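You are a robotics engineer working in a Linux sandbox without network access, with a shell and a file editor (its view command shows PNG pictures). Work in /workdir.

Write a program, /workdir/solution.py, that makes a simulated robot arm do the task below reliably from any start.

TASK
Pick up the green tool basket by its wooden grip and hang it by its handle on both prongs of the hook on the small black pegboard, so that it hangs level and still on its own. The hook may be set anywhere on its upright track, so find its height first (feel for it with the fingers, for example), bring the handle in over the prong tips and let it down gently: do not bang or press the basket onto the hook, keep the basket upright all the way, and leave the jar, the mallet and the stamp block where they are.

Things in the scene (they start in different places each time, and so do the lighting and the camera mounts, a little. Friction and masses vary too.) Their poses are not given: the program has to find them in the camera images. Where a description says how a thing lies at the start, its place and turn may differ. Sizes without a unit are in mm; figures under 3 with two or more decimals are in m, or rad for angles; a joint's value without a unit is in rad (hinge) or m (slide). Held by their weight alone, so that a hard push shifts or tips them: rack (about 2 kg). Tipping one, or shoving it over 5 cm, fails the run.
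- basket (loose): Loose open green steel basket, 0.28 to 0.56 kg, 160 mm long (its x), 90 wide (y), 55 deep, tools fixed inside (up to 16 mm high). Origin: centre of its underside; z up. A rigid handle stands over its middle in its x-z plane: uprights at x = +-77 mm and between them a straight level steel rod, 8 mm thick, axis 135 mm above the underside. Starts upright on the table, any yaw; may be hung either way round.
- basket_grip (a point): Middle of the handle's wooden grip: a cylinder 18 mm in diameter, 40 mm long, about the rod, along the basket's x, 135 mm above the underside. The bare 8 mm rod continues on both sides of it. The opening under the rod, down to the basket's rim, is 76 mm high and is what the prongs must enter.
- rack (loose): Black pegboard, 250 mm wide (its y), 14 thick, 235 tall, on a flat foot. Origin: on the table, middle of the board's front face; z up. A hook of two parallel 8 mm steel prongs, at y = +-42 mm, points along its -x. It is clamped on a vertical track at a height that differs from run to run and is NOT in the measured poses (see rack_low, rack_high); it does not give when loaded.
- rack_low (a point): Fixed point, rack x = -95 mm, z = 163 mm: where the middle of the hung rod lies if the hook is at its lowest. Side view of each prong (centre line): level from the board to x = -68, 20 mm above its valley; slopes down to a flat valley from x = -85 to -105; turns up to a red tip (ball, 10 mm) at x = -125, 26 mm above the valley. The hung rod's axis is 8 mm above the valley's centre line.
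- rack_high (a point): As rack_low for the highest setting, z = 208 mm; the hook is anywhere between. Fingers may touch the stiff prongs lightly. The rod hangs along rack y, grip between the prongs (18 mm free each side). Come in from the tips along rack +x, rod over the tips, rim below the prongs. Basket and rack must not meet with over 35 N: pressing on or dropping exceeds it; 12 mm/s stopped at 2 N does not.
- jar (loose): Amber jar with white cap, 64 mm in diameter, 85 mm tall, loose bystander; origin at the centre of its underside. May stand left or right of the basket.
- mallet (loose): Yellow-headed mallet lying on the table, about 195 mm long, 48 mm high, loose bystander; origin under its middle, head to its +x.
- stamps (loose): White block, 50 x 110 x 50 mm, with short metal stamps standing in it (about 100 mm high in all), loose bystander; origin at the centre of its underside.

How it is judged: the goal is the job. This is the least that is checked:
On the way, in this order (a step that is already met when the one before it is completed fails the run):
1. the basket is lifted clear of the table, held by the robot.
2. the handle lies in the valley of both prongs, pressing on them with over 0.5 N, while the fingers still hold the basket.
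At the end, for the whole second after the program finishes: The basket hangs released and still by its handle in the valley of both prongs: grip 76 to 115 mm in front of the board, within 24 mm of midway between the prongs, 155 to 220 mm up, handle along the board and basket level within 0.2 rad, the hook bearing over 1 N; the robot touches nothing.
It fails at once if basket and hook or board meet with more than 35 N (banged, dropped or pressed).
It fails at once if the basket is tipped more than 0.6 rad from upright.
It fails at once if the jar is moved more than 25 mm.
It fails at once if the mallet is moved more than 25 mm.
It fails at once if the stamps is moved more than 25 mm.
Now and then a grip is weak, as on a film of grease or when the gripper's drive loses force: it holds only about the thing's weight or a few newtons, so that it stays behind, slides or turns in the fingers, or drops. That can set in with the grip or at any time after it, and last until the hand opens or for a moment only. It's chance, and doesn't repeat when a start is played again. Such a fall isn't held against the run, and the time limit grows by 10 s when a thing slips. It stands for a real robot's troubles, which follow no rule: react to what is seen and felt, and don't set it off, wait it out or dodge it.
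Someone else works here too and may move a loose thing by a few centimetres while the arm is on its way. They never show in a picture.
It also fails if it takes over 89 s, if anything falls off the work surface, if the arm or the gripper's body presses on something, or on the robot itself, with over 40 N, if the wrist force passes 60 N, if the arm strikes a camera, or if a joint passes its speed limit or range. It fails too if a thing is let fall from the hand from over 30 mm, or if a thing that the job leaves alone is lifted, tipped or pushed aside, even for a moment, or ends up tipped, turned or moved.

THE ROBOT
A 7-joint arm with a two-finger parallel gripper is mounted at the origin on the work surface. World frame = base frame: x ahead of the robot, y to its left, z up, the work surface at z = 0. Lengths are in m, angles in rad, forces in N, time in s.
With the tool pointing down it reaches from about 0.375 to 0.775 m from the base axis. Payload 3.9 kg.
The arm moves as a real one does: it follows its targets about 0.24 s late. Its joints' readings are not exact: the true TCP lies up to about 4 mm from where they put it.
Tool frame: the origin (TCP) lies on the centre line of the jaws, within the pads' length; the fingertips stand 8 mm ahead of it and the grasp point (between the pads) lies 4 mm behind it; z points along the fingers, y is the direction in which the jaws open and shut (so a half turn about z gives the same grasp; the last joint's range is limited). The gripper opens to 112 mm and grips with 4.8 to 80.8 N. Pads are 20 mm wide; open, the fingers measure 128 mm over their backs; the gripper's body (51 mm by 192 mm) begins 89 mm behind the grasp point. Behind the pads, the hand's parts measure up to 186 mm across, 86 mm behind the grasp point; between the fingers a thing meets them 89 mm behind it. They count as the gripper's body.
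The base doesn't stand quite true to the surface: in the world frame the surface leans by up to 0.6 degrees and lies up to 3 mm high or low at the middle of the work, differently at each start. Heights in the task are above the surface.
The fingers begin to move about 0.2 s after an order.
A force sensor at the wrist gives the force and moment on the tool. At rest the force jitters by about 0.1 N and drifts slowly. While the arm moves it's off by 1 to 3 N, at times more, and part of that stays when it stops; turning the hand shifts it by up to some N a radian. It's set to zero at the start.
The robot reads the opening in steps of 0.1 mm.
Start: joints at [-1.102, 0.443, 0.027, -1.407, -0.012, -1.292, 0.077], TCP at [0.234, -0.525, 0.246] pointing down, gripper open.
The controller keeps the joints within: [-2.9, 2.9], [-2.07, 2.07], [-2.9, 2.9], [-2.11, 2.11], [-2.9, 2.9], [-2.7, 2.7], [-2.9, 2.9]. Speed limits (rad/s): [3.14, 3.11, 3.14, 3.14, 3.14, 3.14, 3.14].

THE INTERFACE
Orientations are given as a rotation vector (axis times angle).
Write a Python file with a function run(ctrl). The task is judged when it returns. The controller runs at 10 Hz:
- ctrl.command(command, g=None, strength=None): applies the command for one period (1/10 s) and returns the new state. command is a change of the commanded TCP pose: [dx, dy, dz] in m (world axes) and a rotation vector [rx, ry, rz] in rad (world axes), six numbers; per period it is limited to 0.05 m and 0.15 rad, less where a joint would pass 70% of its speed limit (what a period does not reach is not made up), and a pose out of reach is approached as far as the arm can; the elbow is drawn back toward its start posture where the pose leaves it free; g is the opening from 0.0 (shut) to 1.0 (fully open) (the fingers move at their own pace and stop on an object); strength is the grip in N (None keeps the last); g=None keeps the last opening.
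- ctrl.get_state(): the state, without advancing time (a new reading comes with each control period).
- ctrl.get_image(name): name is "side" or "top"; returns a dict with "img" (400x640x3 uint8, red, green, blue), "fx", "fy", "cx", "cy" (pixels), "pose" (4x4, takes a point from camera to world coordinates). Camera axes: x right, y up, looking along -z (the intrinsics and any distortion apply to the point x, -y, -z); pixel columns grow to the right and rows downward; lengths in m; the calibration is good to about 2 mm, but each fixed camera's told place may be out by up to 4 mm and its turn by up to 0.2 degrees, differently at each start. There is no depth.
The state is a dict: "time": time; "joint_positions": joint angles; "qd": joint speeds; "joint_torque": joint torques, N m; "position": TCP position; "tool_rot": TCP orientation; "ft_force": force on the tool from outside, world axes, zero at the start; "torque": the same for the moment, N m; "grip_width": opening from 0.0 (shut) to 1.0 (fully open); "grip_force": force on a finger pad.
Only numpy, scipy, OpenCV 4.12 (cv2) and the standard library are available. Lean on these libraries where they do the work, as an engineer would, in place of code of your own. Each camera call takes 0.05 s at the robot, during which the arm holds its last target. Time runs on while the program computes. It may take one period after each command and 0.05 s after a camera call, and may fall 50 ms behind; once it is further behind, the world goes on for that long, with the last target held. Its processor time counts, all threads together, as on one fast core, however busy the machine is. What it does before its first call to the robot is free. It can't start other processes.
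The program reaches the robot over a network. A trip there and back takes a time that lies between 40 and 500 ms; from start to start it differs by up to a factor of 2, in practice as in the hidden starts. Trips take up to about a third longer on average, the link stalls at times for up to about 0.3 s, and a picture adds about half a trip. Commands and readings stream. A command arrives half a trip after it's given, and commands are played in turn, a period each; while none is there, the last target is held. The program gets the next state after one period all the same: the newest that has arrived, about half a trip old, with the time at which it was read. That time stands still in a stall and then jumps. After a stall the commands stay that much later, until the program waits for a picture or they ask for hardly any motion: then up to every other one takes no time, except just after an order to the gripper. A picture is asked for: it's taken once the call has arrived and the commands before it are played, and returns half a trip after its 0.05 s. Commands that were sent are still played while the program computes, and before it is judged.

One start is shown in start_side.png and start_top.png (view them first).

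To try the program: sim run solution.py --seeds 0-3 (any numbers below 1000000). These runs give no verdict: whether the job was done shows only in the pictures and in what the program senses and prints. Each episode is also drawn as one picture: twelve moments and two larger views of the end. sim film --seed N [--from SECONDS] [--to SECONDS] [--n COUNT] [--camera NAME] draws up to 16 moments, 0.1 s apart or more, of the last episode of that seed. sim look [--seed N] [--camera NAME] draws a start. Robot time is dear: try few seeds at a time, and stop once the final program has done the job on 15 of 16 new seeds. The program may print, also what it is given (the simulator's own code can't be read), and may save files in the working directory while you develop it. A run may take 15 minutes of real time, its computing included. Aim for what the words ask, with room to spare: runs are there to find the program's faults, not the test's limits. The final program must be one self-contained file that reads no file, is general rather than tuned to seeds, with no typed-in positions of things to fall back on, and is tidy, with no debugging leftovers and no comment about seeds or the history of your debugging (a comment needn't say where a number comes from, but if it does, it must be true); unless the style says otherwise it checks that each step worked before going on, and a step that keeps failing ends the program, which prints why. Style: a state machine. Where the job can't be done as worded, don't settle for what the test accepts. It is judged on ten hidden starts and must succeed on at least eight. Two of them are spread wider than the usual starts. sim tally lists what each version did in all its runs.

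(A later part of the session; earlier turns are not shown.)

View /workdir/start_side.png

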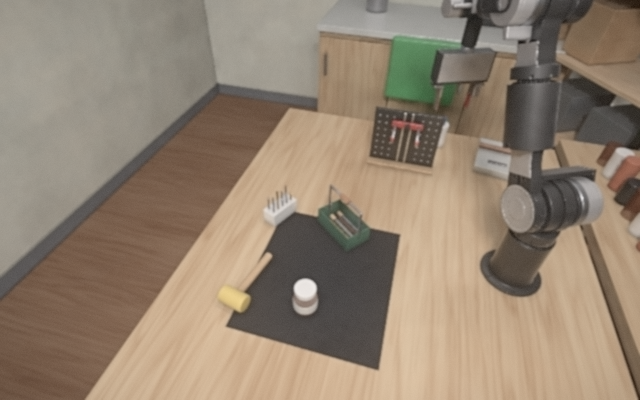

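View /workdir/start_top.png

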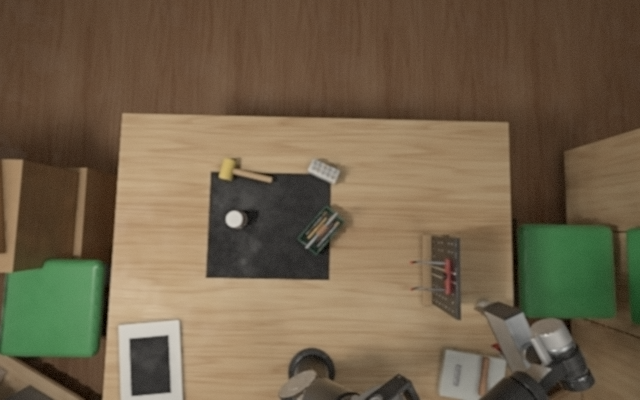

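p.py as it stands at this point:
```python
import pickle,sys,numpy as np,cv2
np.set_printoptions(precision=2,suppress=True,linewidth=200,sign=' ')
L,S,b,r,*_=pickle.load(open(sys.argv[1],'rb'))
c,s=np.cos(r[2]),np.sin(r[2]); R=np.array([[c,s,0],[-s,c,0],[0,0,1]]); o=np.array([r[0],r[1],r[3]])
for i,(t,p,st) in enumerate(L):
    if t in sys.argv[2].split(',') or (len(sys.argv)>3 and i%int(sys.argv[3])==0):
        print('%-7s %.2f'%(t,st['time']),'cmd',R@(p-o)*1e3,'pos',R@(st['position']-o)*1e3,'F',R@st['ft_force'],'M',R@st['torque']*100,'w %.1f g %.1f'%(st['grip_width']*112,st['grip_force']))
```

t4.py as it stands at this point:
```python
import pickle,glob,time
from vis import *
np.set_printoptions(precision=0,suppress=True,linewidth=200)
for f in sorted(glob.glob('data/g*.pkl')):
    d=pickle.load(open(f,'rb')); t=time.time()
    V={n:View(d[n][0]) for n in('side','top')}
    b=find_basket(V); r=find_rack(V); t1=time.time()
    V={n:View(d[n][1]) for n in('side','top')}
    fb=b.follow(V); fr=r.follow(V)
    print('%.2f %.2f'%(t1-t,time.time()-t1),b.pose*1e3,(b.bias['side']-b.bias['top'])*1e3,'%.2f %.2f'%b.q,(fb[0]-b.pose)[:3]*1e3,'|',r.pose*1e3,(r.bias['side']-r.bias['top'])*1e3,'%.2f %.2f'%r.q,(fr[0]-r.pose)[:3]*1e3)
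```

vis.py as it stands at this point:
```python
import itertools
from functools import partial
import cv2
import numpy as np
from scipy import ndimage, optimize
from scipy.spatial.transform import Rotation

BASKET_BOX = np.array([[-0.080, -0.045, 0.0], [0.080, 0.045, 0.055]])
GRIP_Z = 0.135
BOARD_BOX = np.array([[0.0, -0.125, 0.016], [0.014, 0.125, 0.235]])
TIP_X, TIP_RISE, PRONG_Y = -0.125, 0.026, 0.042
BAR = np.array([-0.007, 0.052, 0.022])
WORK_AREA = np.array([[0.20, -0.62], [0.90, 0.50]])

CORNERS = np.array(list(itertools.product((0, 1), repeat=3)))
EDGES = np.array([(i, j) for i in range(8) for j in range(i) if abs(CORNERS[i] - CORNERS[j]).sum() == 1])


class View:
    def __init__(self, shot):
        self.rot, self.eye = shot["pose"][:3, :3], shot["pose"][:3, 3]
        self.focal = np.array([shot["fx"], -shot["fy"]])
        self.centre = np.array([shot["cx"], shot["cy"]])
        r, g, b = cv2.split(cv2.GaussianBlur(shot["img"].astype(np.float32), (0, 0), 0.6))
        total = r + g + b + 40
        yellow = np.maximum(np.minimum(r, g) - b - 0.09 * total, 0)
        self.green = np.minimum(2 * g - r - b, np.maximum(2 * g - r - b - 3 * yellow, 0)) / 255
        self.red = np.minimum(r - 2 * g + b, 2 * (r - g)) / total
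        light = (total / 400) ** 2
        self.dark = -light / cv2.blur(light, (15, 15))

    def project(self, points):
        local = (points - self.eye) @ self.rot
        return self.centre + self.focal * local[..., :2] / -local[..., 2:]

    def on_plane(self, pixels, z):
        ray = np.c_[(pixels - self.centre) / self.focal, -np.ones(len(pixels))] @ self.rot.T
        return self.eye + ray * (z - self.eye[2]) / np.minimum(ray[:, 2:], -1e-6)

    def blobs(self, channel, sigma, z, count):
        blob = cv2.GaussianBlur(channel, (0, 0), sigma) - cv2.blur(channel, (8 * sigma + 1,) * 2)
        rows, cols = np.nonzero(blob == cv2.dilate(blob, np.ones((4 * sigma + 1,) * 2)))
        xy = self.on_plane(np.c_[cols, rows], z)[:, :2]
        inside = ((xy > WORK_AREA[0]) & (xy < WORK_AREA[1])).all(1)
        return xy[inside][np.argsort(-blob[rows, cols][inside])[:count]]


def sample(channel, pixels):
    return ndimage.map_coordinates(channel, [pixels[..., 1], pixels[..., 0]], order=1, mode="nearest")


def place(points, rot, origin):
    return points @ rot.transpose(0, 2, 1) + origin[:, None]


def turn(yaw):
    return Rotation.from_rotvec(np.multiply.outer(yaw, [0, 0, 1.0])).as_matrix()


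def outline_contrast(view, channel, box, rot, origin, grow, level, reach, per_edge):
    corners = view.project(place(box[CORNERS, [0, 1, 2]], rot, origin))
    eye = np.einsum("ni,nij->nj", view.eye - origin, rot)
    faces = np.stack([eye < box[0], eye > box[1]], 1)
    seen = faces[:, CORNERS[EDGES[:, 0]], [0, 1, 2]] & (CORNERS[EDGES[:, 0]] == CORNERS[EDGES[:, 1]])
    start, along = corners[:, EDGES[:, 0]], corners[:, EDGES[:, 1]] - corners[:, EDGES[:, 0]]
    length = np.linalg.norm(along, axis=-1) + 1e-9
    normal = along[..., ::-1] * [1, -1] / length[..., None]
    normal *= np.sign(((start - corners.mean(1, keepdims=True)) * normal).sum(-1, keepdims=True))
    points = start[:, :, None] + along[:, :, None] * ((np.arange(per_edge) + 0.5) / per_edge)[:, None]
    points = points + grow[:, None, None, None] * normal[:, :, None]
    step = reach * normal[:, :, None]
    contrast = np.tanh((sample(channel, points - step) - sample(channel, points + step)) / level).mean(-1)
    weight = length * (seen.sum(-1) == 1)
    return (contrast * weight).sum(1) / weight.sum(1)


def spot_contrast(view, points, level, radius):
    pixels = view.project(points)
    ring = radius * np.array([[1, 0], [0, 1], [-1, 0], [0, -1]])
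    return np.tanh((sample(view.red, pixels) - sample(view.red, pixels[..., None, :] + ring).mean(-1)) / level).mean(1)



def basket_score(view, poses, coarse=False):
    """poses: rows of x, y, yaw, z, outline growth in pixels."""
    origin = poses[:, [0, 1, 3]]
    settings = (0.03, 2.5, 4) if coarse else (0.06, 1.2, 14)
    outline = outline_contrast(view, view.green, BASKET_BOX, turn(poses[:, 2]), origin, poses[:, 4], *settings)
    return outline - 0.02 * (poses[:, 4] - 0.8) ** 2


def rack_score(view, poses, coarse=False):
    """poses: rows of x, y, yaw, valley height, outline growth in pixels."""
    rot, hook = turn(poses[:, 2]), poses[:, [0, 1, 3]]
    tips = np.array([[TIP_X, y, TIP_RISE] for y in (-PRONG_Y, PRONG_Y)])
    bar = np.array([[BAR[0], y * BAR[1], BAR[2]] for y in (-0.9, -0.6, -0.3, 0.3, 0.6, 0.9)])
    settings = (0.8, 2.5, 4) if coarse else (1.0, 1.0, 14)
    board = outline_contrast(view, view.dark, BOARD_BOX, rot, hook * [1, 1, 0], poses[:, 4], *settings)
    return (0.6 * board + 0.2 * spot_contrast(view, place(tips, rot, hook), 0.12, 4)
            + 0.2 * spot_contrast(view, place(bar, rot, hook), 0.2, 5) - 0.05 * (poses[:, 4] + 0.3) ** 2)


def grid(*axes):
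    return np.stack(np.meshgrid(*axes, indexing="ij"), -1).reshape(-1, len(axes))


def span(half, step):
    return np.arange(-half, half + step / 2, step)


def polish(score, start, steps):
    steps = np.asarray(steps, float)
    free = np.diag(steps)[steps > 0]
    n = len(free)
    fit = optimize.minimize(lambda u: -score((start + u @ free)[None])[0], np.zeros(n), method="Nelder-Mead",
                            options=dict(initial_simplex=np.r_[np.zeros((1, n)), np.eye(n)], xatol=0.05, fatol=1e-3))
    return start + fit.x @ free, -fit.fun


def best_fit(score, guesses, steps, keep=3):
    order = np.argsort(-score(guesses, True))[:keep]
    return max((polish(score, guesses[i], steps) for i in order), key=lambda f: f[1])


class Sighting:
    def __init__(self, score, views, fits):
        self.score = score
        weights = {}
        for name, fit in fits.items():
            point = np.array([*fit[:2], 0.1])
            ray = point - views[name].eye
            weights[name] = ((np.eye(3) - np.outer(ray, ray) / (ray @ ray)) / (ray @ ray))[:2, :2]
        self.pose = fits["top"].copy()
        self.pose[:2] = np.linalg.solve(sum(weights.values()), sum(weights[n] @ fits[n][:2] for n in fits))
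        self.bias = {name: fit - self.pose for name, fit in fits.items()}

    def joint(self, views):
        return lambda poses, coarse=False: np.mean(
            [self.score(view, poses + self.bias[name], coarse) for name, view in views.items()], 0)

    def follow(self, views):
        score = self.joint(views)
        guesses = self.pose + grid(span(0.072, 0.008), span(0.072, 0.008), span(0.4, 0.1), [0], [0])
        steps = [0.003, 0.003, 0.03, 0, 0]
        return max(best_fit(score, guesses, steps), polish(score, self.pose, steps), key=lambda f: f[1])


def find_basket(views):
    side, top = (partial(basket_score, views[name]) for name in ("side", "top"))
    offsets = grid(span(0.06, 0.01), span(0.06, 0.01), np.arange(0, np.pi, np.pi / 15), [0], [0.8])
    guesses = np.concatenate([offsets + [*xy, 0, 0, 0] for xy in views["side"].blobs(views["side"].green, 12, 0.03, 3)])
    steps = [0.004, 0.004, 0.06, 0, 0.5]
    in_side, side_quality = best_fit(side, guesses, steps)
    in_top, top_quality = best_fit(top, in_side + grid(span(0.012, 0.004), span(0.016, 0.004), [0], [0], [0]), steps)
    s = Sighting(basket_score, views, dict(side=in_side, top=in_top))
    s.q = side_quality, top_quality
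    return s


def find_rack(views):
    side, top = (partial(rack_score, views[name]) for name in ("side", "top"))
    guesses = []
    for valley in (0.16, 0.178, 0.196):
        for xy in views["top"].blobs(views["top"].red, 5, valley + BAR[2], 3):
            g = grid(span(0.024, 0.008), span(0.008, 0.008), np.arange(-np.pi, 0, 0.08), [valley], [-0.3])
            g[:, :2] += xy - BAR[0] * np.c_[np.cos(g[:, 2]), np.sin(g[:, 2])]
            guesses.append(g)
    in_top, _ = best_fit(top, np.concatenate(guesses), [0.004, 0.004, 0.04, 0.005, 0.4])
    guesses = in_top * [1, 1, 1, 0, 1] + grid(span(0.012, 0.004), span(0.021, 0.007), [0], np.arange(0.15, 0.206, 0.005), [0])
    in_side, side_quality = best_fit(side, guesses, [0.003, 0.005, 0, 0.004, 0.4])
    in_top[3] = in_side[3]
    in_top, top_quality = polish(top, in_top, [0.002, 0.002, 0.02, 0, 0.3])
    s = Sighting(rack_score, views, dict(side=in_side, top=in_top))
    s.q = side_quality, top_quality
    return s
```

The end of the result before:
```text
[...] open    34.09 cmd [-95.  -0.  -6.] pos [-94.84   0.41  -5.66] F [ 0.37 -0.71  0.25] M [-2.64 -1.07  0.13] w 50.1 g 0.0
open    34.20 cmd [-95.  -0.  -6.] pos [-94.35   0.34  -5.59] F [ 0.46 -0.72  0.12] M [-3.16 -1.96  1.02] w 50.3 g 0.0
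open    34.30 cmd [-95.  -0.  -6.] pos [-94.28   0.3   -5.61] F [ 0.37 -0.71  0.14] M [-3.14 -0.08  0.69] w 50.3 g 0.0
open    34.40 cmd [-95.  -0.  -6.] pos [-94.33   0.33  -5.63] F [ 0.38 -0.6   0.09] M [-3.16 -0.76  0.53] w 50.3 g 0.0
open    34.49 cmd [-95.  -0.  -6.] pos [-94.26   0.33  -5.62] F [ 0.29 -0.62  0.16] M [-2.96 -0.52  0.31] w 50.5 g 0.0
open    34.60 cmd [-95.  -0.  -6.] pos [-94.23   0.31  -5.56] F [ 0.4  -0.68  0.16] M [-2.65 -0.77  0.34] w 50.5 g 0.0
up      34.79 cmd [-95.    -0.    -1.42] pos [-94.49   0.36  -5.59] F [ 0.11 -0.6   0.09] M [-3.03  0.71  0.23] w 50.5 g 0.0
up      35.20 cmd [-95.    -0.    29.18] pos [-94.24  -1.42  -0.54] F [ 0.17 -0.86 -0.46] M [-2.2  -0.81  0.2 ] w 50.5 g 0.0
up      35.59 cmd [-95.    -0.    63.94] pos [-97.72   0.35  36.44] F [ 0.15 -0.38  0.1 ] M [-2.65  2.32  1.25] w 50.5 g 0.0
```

```bash
cd /workdir; for f in 4729 5488; do python3 p.py data/e_$f.pkl close | sed -n '9,24p' | awk 'NR%2'; python3 p.py data/e_$f.pkl lift | tail -1; python3 p.py data/e_$f.pkl creep | tail -6;  python3 p.py data/e_$f.pkl rest,soft,open | awk 'NR%3==1'; echo; done
cat > c.py <<'E'
import pickle,sys,numpy as np,cv2
from vis import *
rows=[]
for f in sys.argv[1:]:
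    L,S,b,r,bb,rb=pickle.load(open(f,'rb'))
    for n in ('side','top'):
        row=[]
        for tag,sh,st in S:
            if tag in ('around','lifted','pre','entry','in','seated'):
                v=View(sh[n]); c=v.project(st['position']-[0,0,0.03]).astype(int); R=50
                if n=='top' and tag not in('around','lifted'): c=v.project(np.r_[r[:2],.2]).astype(int)-[20,0]
                row.append(cv2.resize(sh[n]['img'][c[1]-R:c[1]+R,c[0]-R:c[0]+R,::-1],(320,320),interpolation=cv2.INTER_CUBIC))
        rows.append(np.hstack(row))
    out=[]
    for tag,sh,st in S:
        if tag.startswith('end') or tag=='seated':
            v=View(sh['side']); p0=np.r_[r[:2]+rb['side'][:2]-0.095*np.array([np.cos(r[2]),np.sin(r[2])]),r[2]+np.pi/2,r[3]+.008-.135,.6]
            p,q=polish(partial(basket_score,v),p0,[.003,0,0,.003,.3]); out.append('%.2f: %.1f %.1f'%(st['time'],*((p-p0)[[0,3]]*1e3)))
    print(out)
cv2.imwrite('z1.png',np.vstack(rows))
E
python3 c.py data/e_*.pkl
```

View /workdir/z1.png

```text
close   11.15 cmd [-615.57    5.65  -40.61] pos [-615.25    5.74  -39.98] F [-1.23  0.28 -0.09] M [-0.72  0.44  0.63] w 40.4 g 0.0
close   11.34 cmd [-615.57    5.65  -40.61] pos [-614.95    6.13  -39.73] F [-1.35  0.41 -3.33] M [-8.46  4.37  2.79] w 17.7 g 10.0
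close   11.55 cmd [-615.57    5.65  -40.61] pos [-615.22    5.83  -40.  ] F [-1.01  0.88 -0.3 ] M [ 5.07  0.77  1.02] w 17.7 g 10.0
close   11.75 cmd [-615.57    5.65  -40.61] pos [-615.26    5.82  -39.99] F [-0.94  0.73 -0.43] M [ 1.56 -1.04  0.46] w 17.7 g 10.0
close   11.95 cmd [-615.57    5.65  -40.61] pos [-615.3     5.9   -39.96] F [-0.69  0.45 -0.56] M [-1.18 -4.32  0.15] w 17.7 g 10.0
close   12.15 cmd [-615.57    5.65  -40.61] pos [-615.26    5.92  -40.  ] F [-0.86  0.1  -0.59] M [-12.19   0.36  -0.71] w 17.2 g 45.4
close   12.34 cmd [-615.57    5.65  -40.61] pos [-615.28    5.94  -39.98] F [-0.35 -0.03 -0.47] M [-16.1   -8.47   1.6 ] w 17.1 g 45.0
close   12.55 cmd [-615.57    5.65  -40.61] pos [-615.28    5.98  -39.99] F [-0.37 -0.15 -0.42] M [-19.    -9.08   2.88] w 17.1 g 45.0
lift    15.22 cmd [-615.57    5.65   80.39] pos [-615.22    5.56   80.73] F [-1.22 -0.05 -4.21] M [-0.05  3.14  1.91] w 17.1 g 45.0
creep   30.12 cmd [-95.   -0.    3.5] pos [-94.65  -0.02   5.98] F [-0.87  0.4  -3.81] M [ 1.06  1.12  2.04] w 17.1 g 45.0
creep   30.23 cmd [-95.  -0.   3.] pos [-94.62   0.     5.51] F [-0.68  0.51 -3.77] M [ 1.59 -2.64  1.09] w 17.1 g 45.0
creep   30.32 cmd [-95.   -0.    2.5] pos [-94.43   0.01   5.11] F [-0.39  0.47 -3.37] M [  3.02 -10.3    0.81] w 17.1 g 45.0
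creep   30.43 cmd [-95.  -0.   2.] pos [-94.25   0.05   4.76] F [ 0.21  0.79 -2.74] M [  3.   -21.15   0.29] w 17.1 g 45.0
creep   30.52 cmd [-95.   -0.    1.5] pos [-94.06   0.04   4.35] F [ 0.73  0.64 -2.01] M [  3.08 -34.12   0.79] w 17.1 g 45.0
creep   30.62 cmd [-95.  -0.   1.] pos [-93.86  -0.02   3.92] F [ 1.36  0.63 -1.28] M [  4.16 -46.76   0.11] w 17.1 g 45.0
rest    30.73 cmd [-95.  -0.   1.] pos [-93.92   0.     3.42] F [ 1.37  0.6  -1.13] M [  3.61 -49.32   0.33] w 17.1 g 45.0
rest    31.02 cmd [-95.  -0.   1.] pos [-94.43  -0.03   1.94] F [ 1.6   0.49 -1.14] M [  4.58 -48.68  -0.27] w 17.1 g 45.0
rest    31.32 cmd [-95.  -0.   1.] pos [-94.65  -0.02   1.72] F [ 1.53  0.24 -0.96] M [ -1.66 -49.05  -0.75] w 17.1 g 45.0
rest    31.62 cmd [-95.  -0.   1.] pos [-94.78   0.     1.64] F [ 1.8  -0.24 -1.31] M [-10.17 -53.47  -0.53] w 17.1 g 45.0
soft    32.33 cmd [-95.  -0.   1.] pos [-94.52   0.01   1.57] F [ 2.17  0.3  -1.88] M [ -0.25 -66.55   0.75] w 17.8 g 4.8
soft    32.62 cmd [-95.  -0.   1.] pos [-94.42  -0.     1.57] F [ 1.81  0.66 -1.78] M [  7.21 -58.09   0.42] w 17.8 g 5.0
soft    32.92 cmd [-95.  -0.   1.] pos [-94.44  -0.01   1.57] F [ 1.92  0.71 -1.77] M [  7.41 -58.56   0.6 ] w 17.8 g 5.0
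soft    33.23 cmd [-95.  -0.   1.] pos [-94.51   0.05   1.58] F [ 1.84 -0.34 -1.95] M [-12.81 -57.86   0.26] w 17.8 g 5.0
open    33.52 cmd [-95.  -0.   1.] pos [-94.54   0.12   1.56] F [ 1.81 -0.35 -2.  ] M [-14.16 -60.1   -0.05] w 17.8 g 5.0
open    33.83 cmd [-95.  -0.   1.] pos [-94.72  -0.04   1.41] F [-1.31  0.21  0.28] M [-3.08  5.75  1.84] w 25.5 g 0.0
open    34.12 cmd [-95.  -0.   1.] pos [-95.13   0.32   1.36] F [-0.64  0.45  0.07] M [-0.16  0.53  1.24] w 50.1 g 0.0
open    34.42 cmd [-95.  -0.   1.] pos [-95.13   0.32   1.38] F [-0.69  0.47  0.08] M [ 0.14  1.1   1.38] w 50.3 g 0.0

close   11.89 cmd [-790.89  -54.79  -54.98] pos [-790.63  -54.69  -54.38] F [ 0.1   0.1   0.02] M [-0.98  0.43  0.65] w 37.2 g 0.0
close   12.09 cmd [-790.89  -54.79  -54.98] pos [-790.49  -54.59  -54.35] F [ 0.88 -0.15 -2.13] M [  2.04 -11.23   0.17] w 17.7 g 10.0
close   12.28 cmd [-790.89  -54.79  -54.98] pos [-790.61  -54.55  -54.4 ] F [ 1.54 -0.81  0.85] M [-20.18 -31.82  -0.38] w 17.7 g 10.0
close   12.49 cmd [-790.89  -54.79  -54.98] pos [-790.66  -54.53  -54.39] F [ 1.54 -0.57  0.63] M [-15.79 -30.85   0.35] w 17.7 g 10.0
close   12.68 cmd [-790.89  -54.79  -54.98] pos [-790.7   -54.51  -54.35] F [ 1.64 -0.75  0.71] M [-17.96 -33.43   0.51] w 17.7 g 10.0
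close   12.88 cmd [-790.89  -54.79  -54.98] pos [-790.7   -54.5   -54.35] F [ 1.28 -0.24 -0.04] M [ -6.75 -25.11   0.64] w 17.1 g 45.0
close   13.08 cmd [-790.89  -54.79  -54.98] pos [-790.75  -54.5   -54.35] F [ 1.56 -0.38  0.29] M [-10.88 -31.22   0.21] w 17.1 g 45.0
close   13.29 cmd [-790.89  -54.79  -54.98] pos [-790.74  -54.51  -54.43] F [ 1.55 -0.42  0.4 ] M [-10.79 -31.71  -0.69] w 17.1 g 45.0
lift    15.88 cmd [-790.89  -54.79   66.02] pos [-790.83  -55.05   66.26] F [-0.16 -0.19 -5.23] M [ 0.05  1.   -0.4 ] w 17.1 g 45.0
creep   33.26 cmd [-95.   -0.   -3.5] pos [-94.68   0.11  -0.35] F [-0.04 -0.15 -5.  ] M [ 1.53  1.56 -0.3 ] w 17.1 g 45.0
creep   33.36 cmd [-95.  -0.  -4.] pos [-94.69   0.15  -0.83] F [-0.14 -0.11 -5.18] M [ 1.54  1.15 -0.79] w 17.1 g 45.0
creep   33.45 cmd [-95.   -0.   -4.5] pos [-94.6    0.17  -1.26] F [ 0.27 -0.08 -4.74] M [ 1.68 -5.71 -1.64] w 17.1 g 45.0
creep   33.55 cmd [-95.  -0.  -5.] pos [-94.42   0.18  -1.66] F [ 0.62 -0.26 -4.08] M [  3.64 -15.79  -1.84] w 17.1 g 45.0
creep   33.66 cmd [-95.   -0.   -5.5] pos [-94.19   0.26  -2.05] F [ 1.47 -0.11 -3.19] M [  2.92 -31.43  -2.82] w 17.1 g 45.0
creep   33.75 cmd [-95.  -0.  -6.] pos [-94.09   0.28  -2.45] F [ 2.03 -0.   -2.64] M [  3.67 -43.78  -2.55] w 17.1 g 45.0
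rest    33.86 cmd [-95.  -0.  -6.] pos [-94.06   0.27  -3.  ] F [ 2.24 -0.12 -2.47] M [  5.81 -47.3   -2.48] w 17.1 g 45.0
rest    34.16 cmd [-95.  -0.  -6.] pos [-94.09  -0.03  -4.71] F [ 2.18  0.12 -2.57] M [  7.01 -48.1   -2.7 ] w 17.1 g 45.0
rest    34.46 cmd [-95.  -0.  -6.] pos [-94.58  -0.05  -5.33] F [ 2.25 -0.34 -2.74] M [ -6.03 -48.02  -3.43] w 17.1 g 45.0
rest    34.75 cmd [-95.  -0.  -6.] pos [-94.72  -0.03  -5.41] F [ 2.26 -0.38 -2.66] M [ -5.61 -49.66  -3.9 ] w 17.1 g 45.0
soft    35.33 cmd [-95.  -0.  -6.] pos [-94.69   0.05  -5.42] F [ 2.51 -0.44 -3.46] M [-12.12 -52.79  -1.65] w 17.8 g 5.0
soft    35.64 cmd [-95.  -0.  -6.] pos [-94.6    0.16  -5.41] F [ 2.66 -0.47 -3.38] M [-11.1  -54.93  -0.02] w 17.8 g 5.0
soft    35.94 cmd [-95.  -0.  -6.] pos [-94.37   0.1   -5.38] F [ 2.35  0.34 -2.5 ] M [  5.06 -49.15   0.13] w 17.8 g 5.0
soft    36.23 cmd [-95.  -0.  -6.] pos [-94.13   0.02  -5.38] F [ 2.31  0.63 -2.82] M [ 13.45 -50.61   0.29] w 17.8 g 5.0
open    36.53 cmd [-95.  -0.  -6.] pos [-94.49   0.14  -5.5 ] F [ 2.51 -0.49 -3.47] M [-11.48 -53.97   0.48] w 17.8 g 5.0
open    36.83 cmd [-95.  -0.  -6.] pos [-94.81   0.39  -5.44] F [-0.08 -0.03 -0.22] M [-0.33 -0.15  0.  ] w 28.4 g 0.0
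open    37.14 cmd [-95.  -0.  -6.] pos [-94.93   0.44  -5.47] F [-0.18 -0.03 -0.05] M [-0.92  0.05  0.15] w 50.2 g 0.0
open    37.44 cmd [-95.  -0.  -6.] pos [-94.93   0.47  -5.46] F [-0.1  -0.04 -0.01] M [-0.76  0.52  0.07] w 50.3 g 0.0

['32.23: -4.1 -3.9', '36.11: -4.4 -1.4', '36.28: -4.2 -1.9', '36.49: -4.6 -4.0', '36.67: -4.3 -3.7', '36.85: -4.6 -1.1', '37.03: -4.8 -1.8', '37.22: -4.7 -3.8', '37.39: -4.1 -3.2']
['35.24: 4.5 -4.8', '39.21: 3.1 -3.5', '39.35: 3.3 -2.9', '39.50: 3.4 -3.4', '39.64: 4.0 -3.1', '39.78: 3.5 -3.6', '39.92: 2.6 -3.5', '40.07: 3.2 -3.0', '40.21: 3.5 -3.5']
['32.20: 4.5 -2.6', '36.08: 4.8 -2.8', '36.24: 4.8 -2.7', '36.41: 4.9 -2.8', '36.58: 4.9 -2.7', '36.73: 5.0 -2.8', '36.88: 4.8 -2.5', '37.05: 4.9 -2.8', '37.22: 4.7 -2.8']
```

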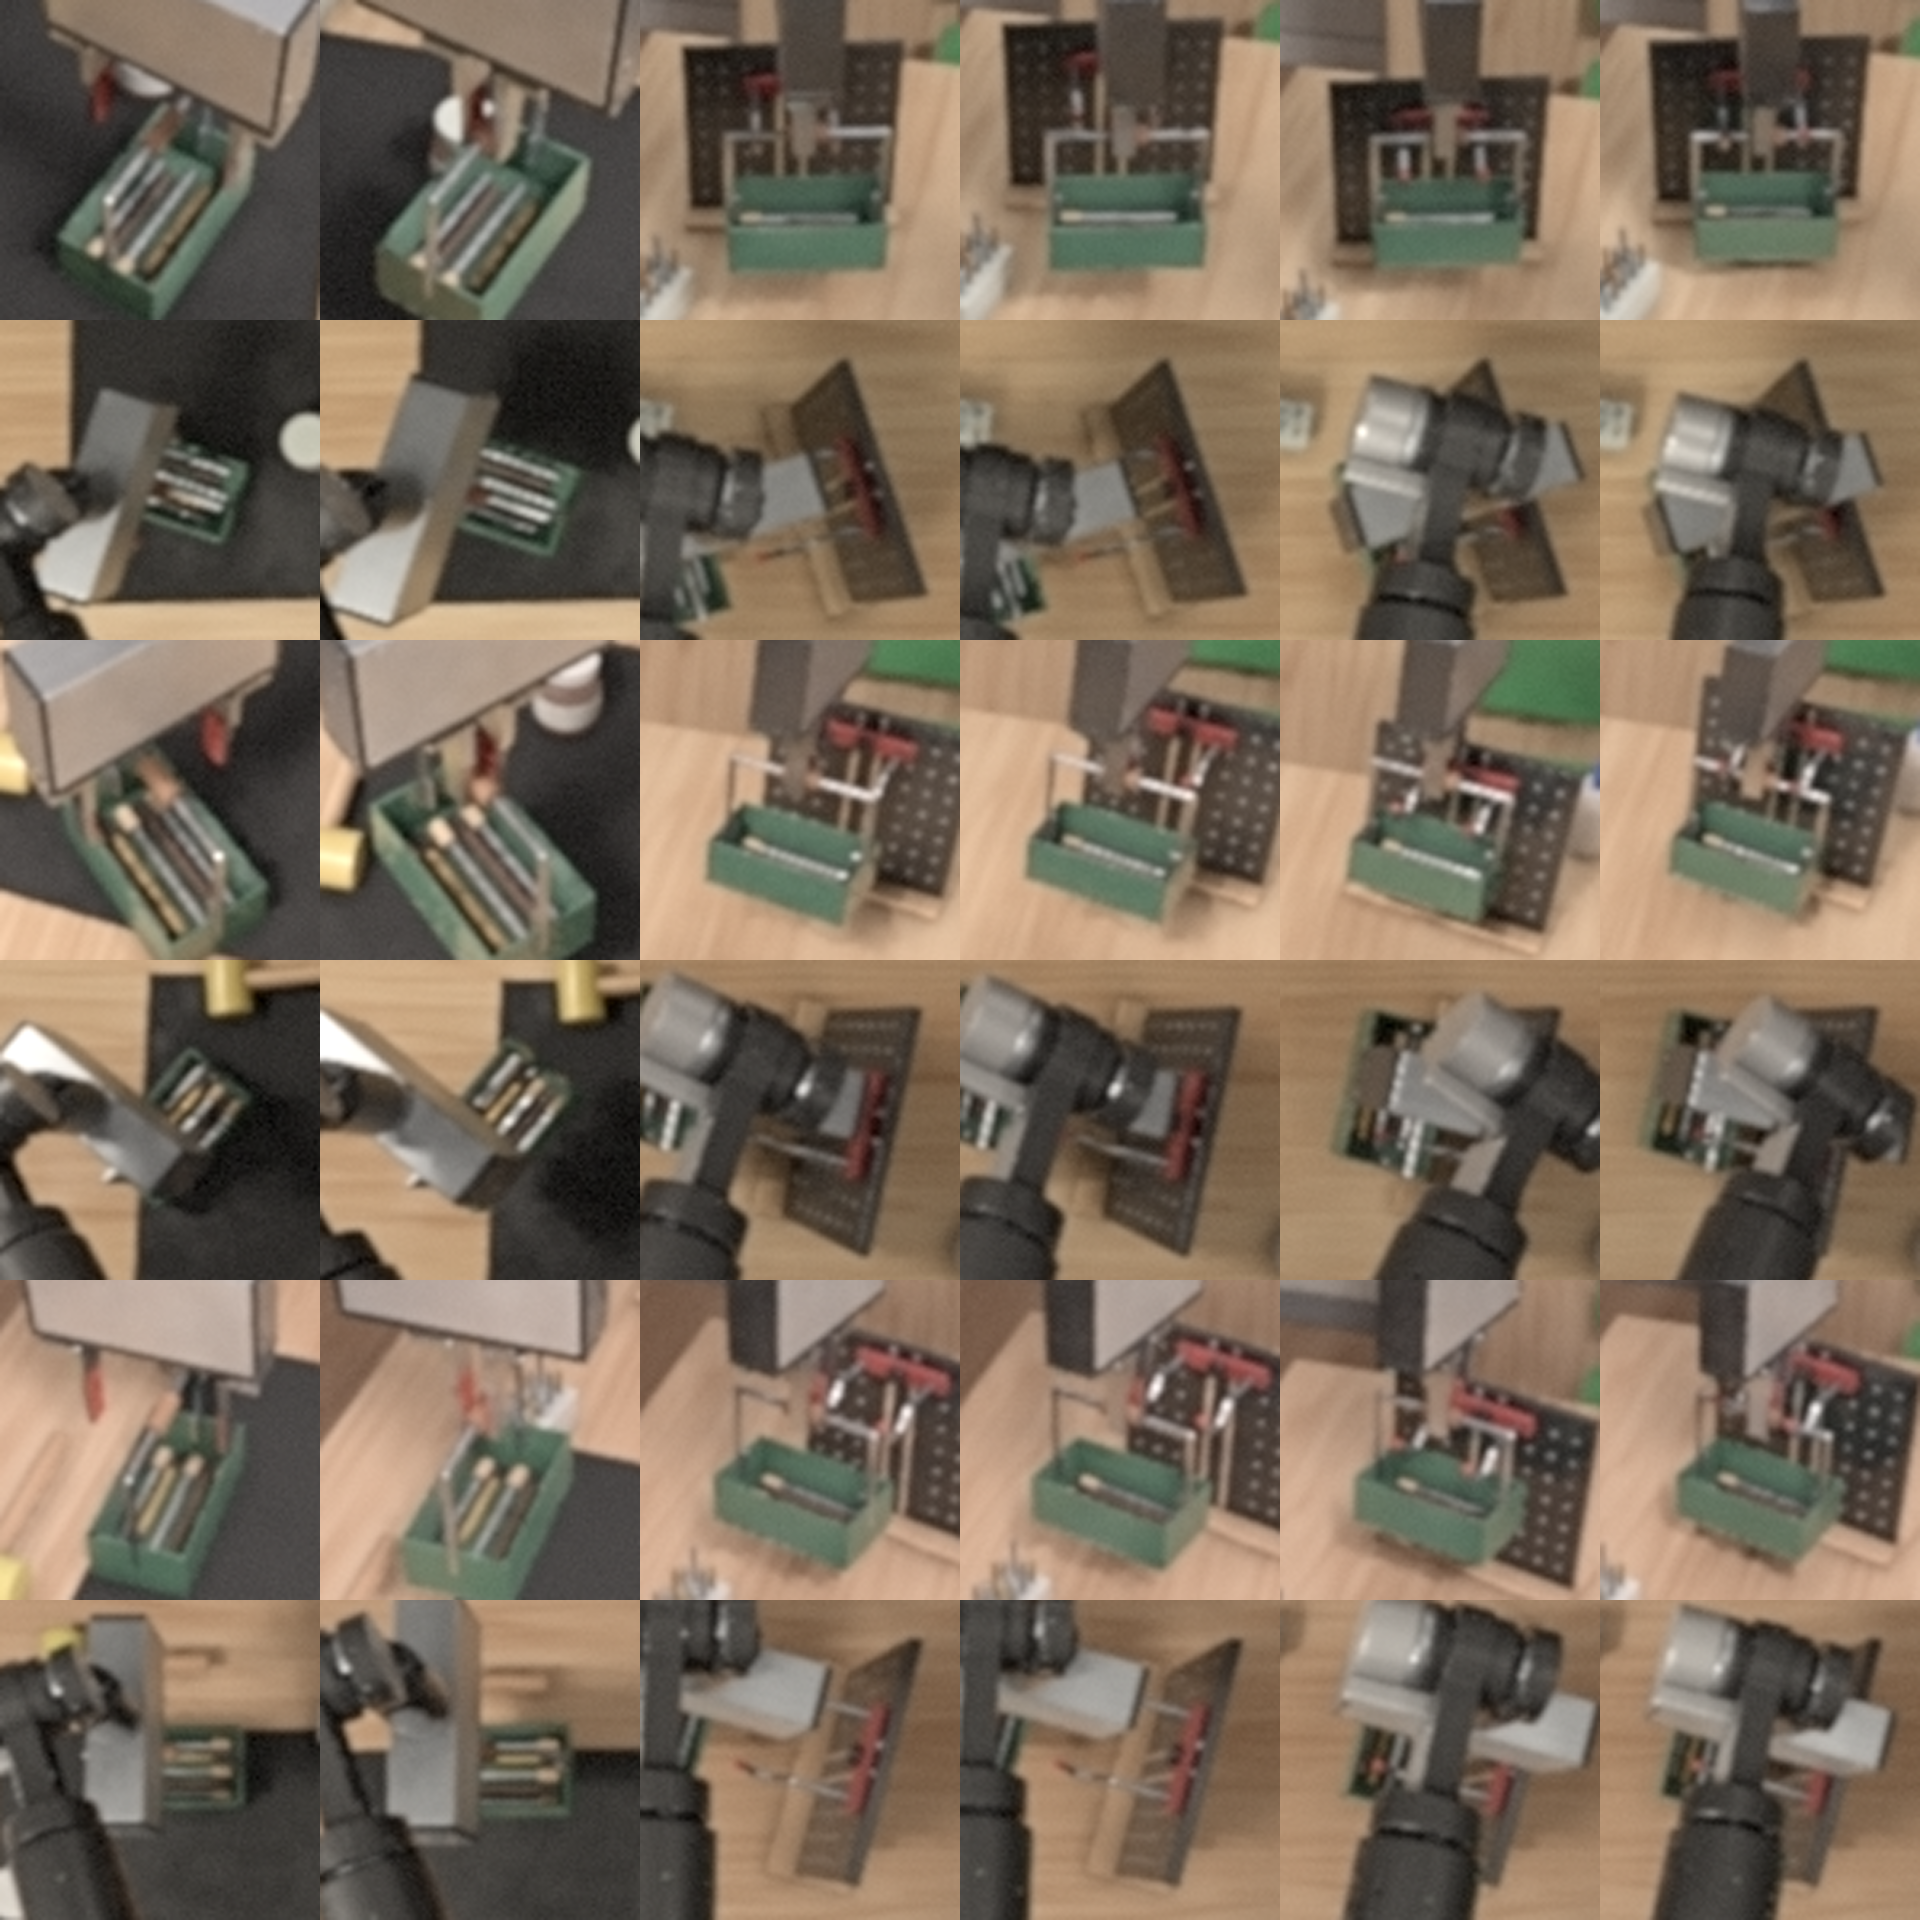

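```bash
cd /workdir; sed -i 's/-0.125, 0.016\]/-0.125, 0.020]/' vis.py; python3 t4.py | cut -d'|' -f2; cat > t5.py <<'E'
import pickle,glob
from vis import *
np.set_printoptions(precision=1,suppress=True,linewidth=200)
for f in sorted(glob.glob('data/e_*.pkl')):
    L,S,*_=pickle.load(open(f,'rb')); print(f)
    V={n:View(x) for n,x in S[0][1].items()}; r=find_rack(V); print(r.pose*1e3,r.q)
    R=turn(r.pose[None,2])[0]
    for tag,sh,st in S:
        if tag in('entry','in','seated'):
            V={n:View(x) for n,x in sh.items()}
            p,q=r.follow(V)
            o=st['position']-[0,0,.129]
            def sc(U,names):
                P=np.c_[o[:2]+U[:,:2]@R[:2,:2].T,np.full(len(U),r.pose[2]+np.pi/2),o[2]+U[:,2],np.full(len(U),.8)]
                return np.mean([basket_score(V[n],P+r.bias[n]*[1,1,0,0,0]) for n in names],0)
            a=polish(lambda U:sc(U,['side']),np.zeros(3),[0,.003,.003]); b=polish(lambda U:sc(U,['side','top']),np.zeros(3),[.003,.003,.003])
            print(tag,'rack',(p-r.pose)[:3]*1e3,'%.2f'%q,'held side',a[0]*1e3,'%.2f'%a[1],'both',b[0]*1e3,'%.2f'%b[1])
E
python3 t5.py
```

```text
 [  632.  -320. -1301.   173.  -129.] [  -0.    1.    3.    0. -303.] 0.39 0.31 [-0.  0.  2.]
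 [  482.  -454. -1784.   183.   -93.] [   1.   12.    1.    0. -168.] 0.31 0.30 [ 0. -0. -3.]
 [  394.  -361. -1854.   170.  -305.] [   8.    7.    0.    0. -180.] 0.35 0.33 [-0.  0. -4.]
 [  571.  -319. -1864.   196.   -76.] [  -6.    9.    1.    0. -317.] 0.42 0.26 [-0. -0. -2.]
 [  408.  -432. -1819.   186.   -95.] [   2.   17.    1.    0. -210.] 0.37 0.34 [-0. -0. -2.]
 [  527.  -398. -1526.   162.  -222.] [ -2.   8.  -0.   0. -78.] 0.43 0.34 [-0.  0. -2.]
 [  435.  -287. -1702.   162.  -137.] [   2.    8.   -3.    0. -210.] 0.46 0.26 [-0. -0.  2.]
 [  559.  -421. -1828.   186.  -287.] [   5.    8.    8.    0. -167.] 0.40 0.38 [-0.  0. -2.]
 [  505.  -271. -1641.   205.  -178.] [  1.   2.  -1.   0. -51.] 0.49 0.30 [ 0. -0. -7.]
 [  536.  -336. -1735.   175.   -69.] [   3.    8.    5.    0. -284.] 0.35 0.31 [-0.  0. -6.]
 [  464.  -389. -1407.   195.  -113.] [  -4.   25.    0.    0. -774.] 0.30 0.26 [-0.  0.  4.]
 [  491.  -306. -1399.   199.  -164.] [  -3.   -2.   -3.    0. -132.] 0.40 0.33 [ 0. -0.  3.]
data/e_4729.pkl
[  632.5  -320.1 -1299.    172.8  -142.6] (np.float64(0.39237483655709954), np.float64(0.30099942865933815))
entry rack [ 0.  -0.1  0.3] 0.29 held side [ 0.  -5.  -1.1] 0.69 both [-9.4 -3.9  6.1] 0.40
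in rack [-0.1  0.4 -0.8] 0.32 held side [ 0.  -5.  -3.9] 0.65 both [-9.4 -4.2  3. ] 0.34
seated rack [-0.4  1.7 -7.2] 0.27 held side [ 0.  -4.3 -2.6] 0.66 both [-10.2  -2.8   5. ] 0.34
data/e_5488.pkl
[  407.8  -432.1 -1817.7   185.9  -109.7] (np.float64(0.37421907603114407), np.float64(0.3357066421351375))
entry rack [ 0.   0.2 -3.3] 0.25 held side [0.  2.3 4.7] 0.63 both [-5.6  2.1  8.3] 0.37
in rack [-1.   0.2 -5.7] 0.20 held side [ 0.   5.3 -2.2] 0.61 both [-5.6  3.5  1.3] 0.44
seated rack [-0.2  1.8 -4.8] 0.21 held side [0.  4.4 2.8] 0.62 both [-7.6  3.5  8. ] 0.43
data/e_6804.pkl
[  571.1  -319.5 -1860.2   195.6  -110.7] (np.float64(0.4185749291280904), np.float64(0.26127305020076463))
entry rack [ 0.3  0.1 -2.3] 0.27 held side [0.  5.8 3. ] 0.72 both [-3.6  4.3  5.9] 0.43
in rack [-0.  -1.2 -1.2] 0.24 held side [ 0.   3.  -1.7] 0.63 both [-0.6  4.4 -1.9] 0.36
seated rack [ 0.9 -0.2 -0.4] 0.21 held side [0.  4.8 3. ] 0.72 both [-1.   4.2  3.5] 0.41
```

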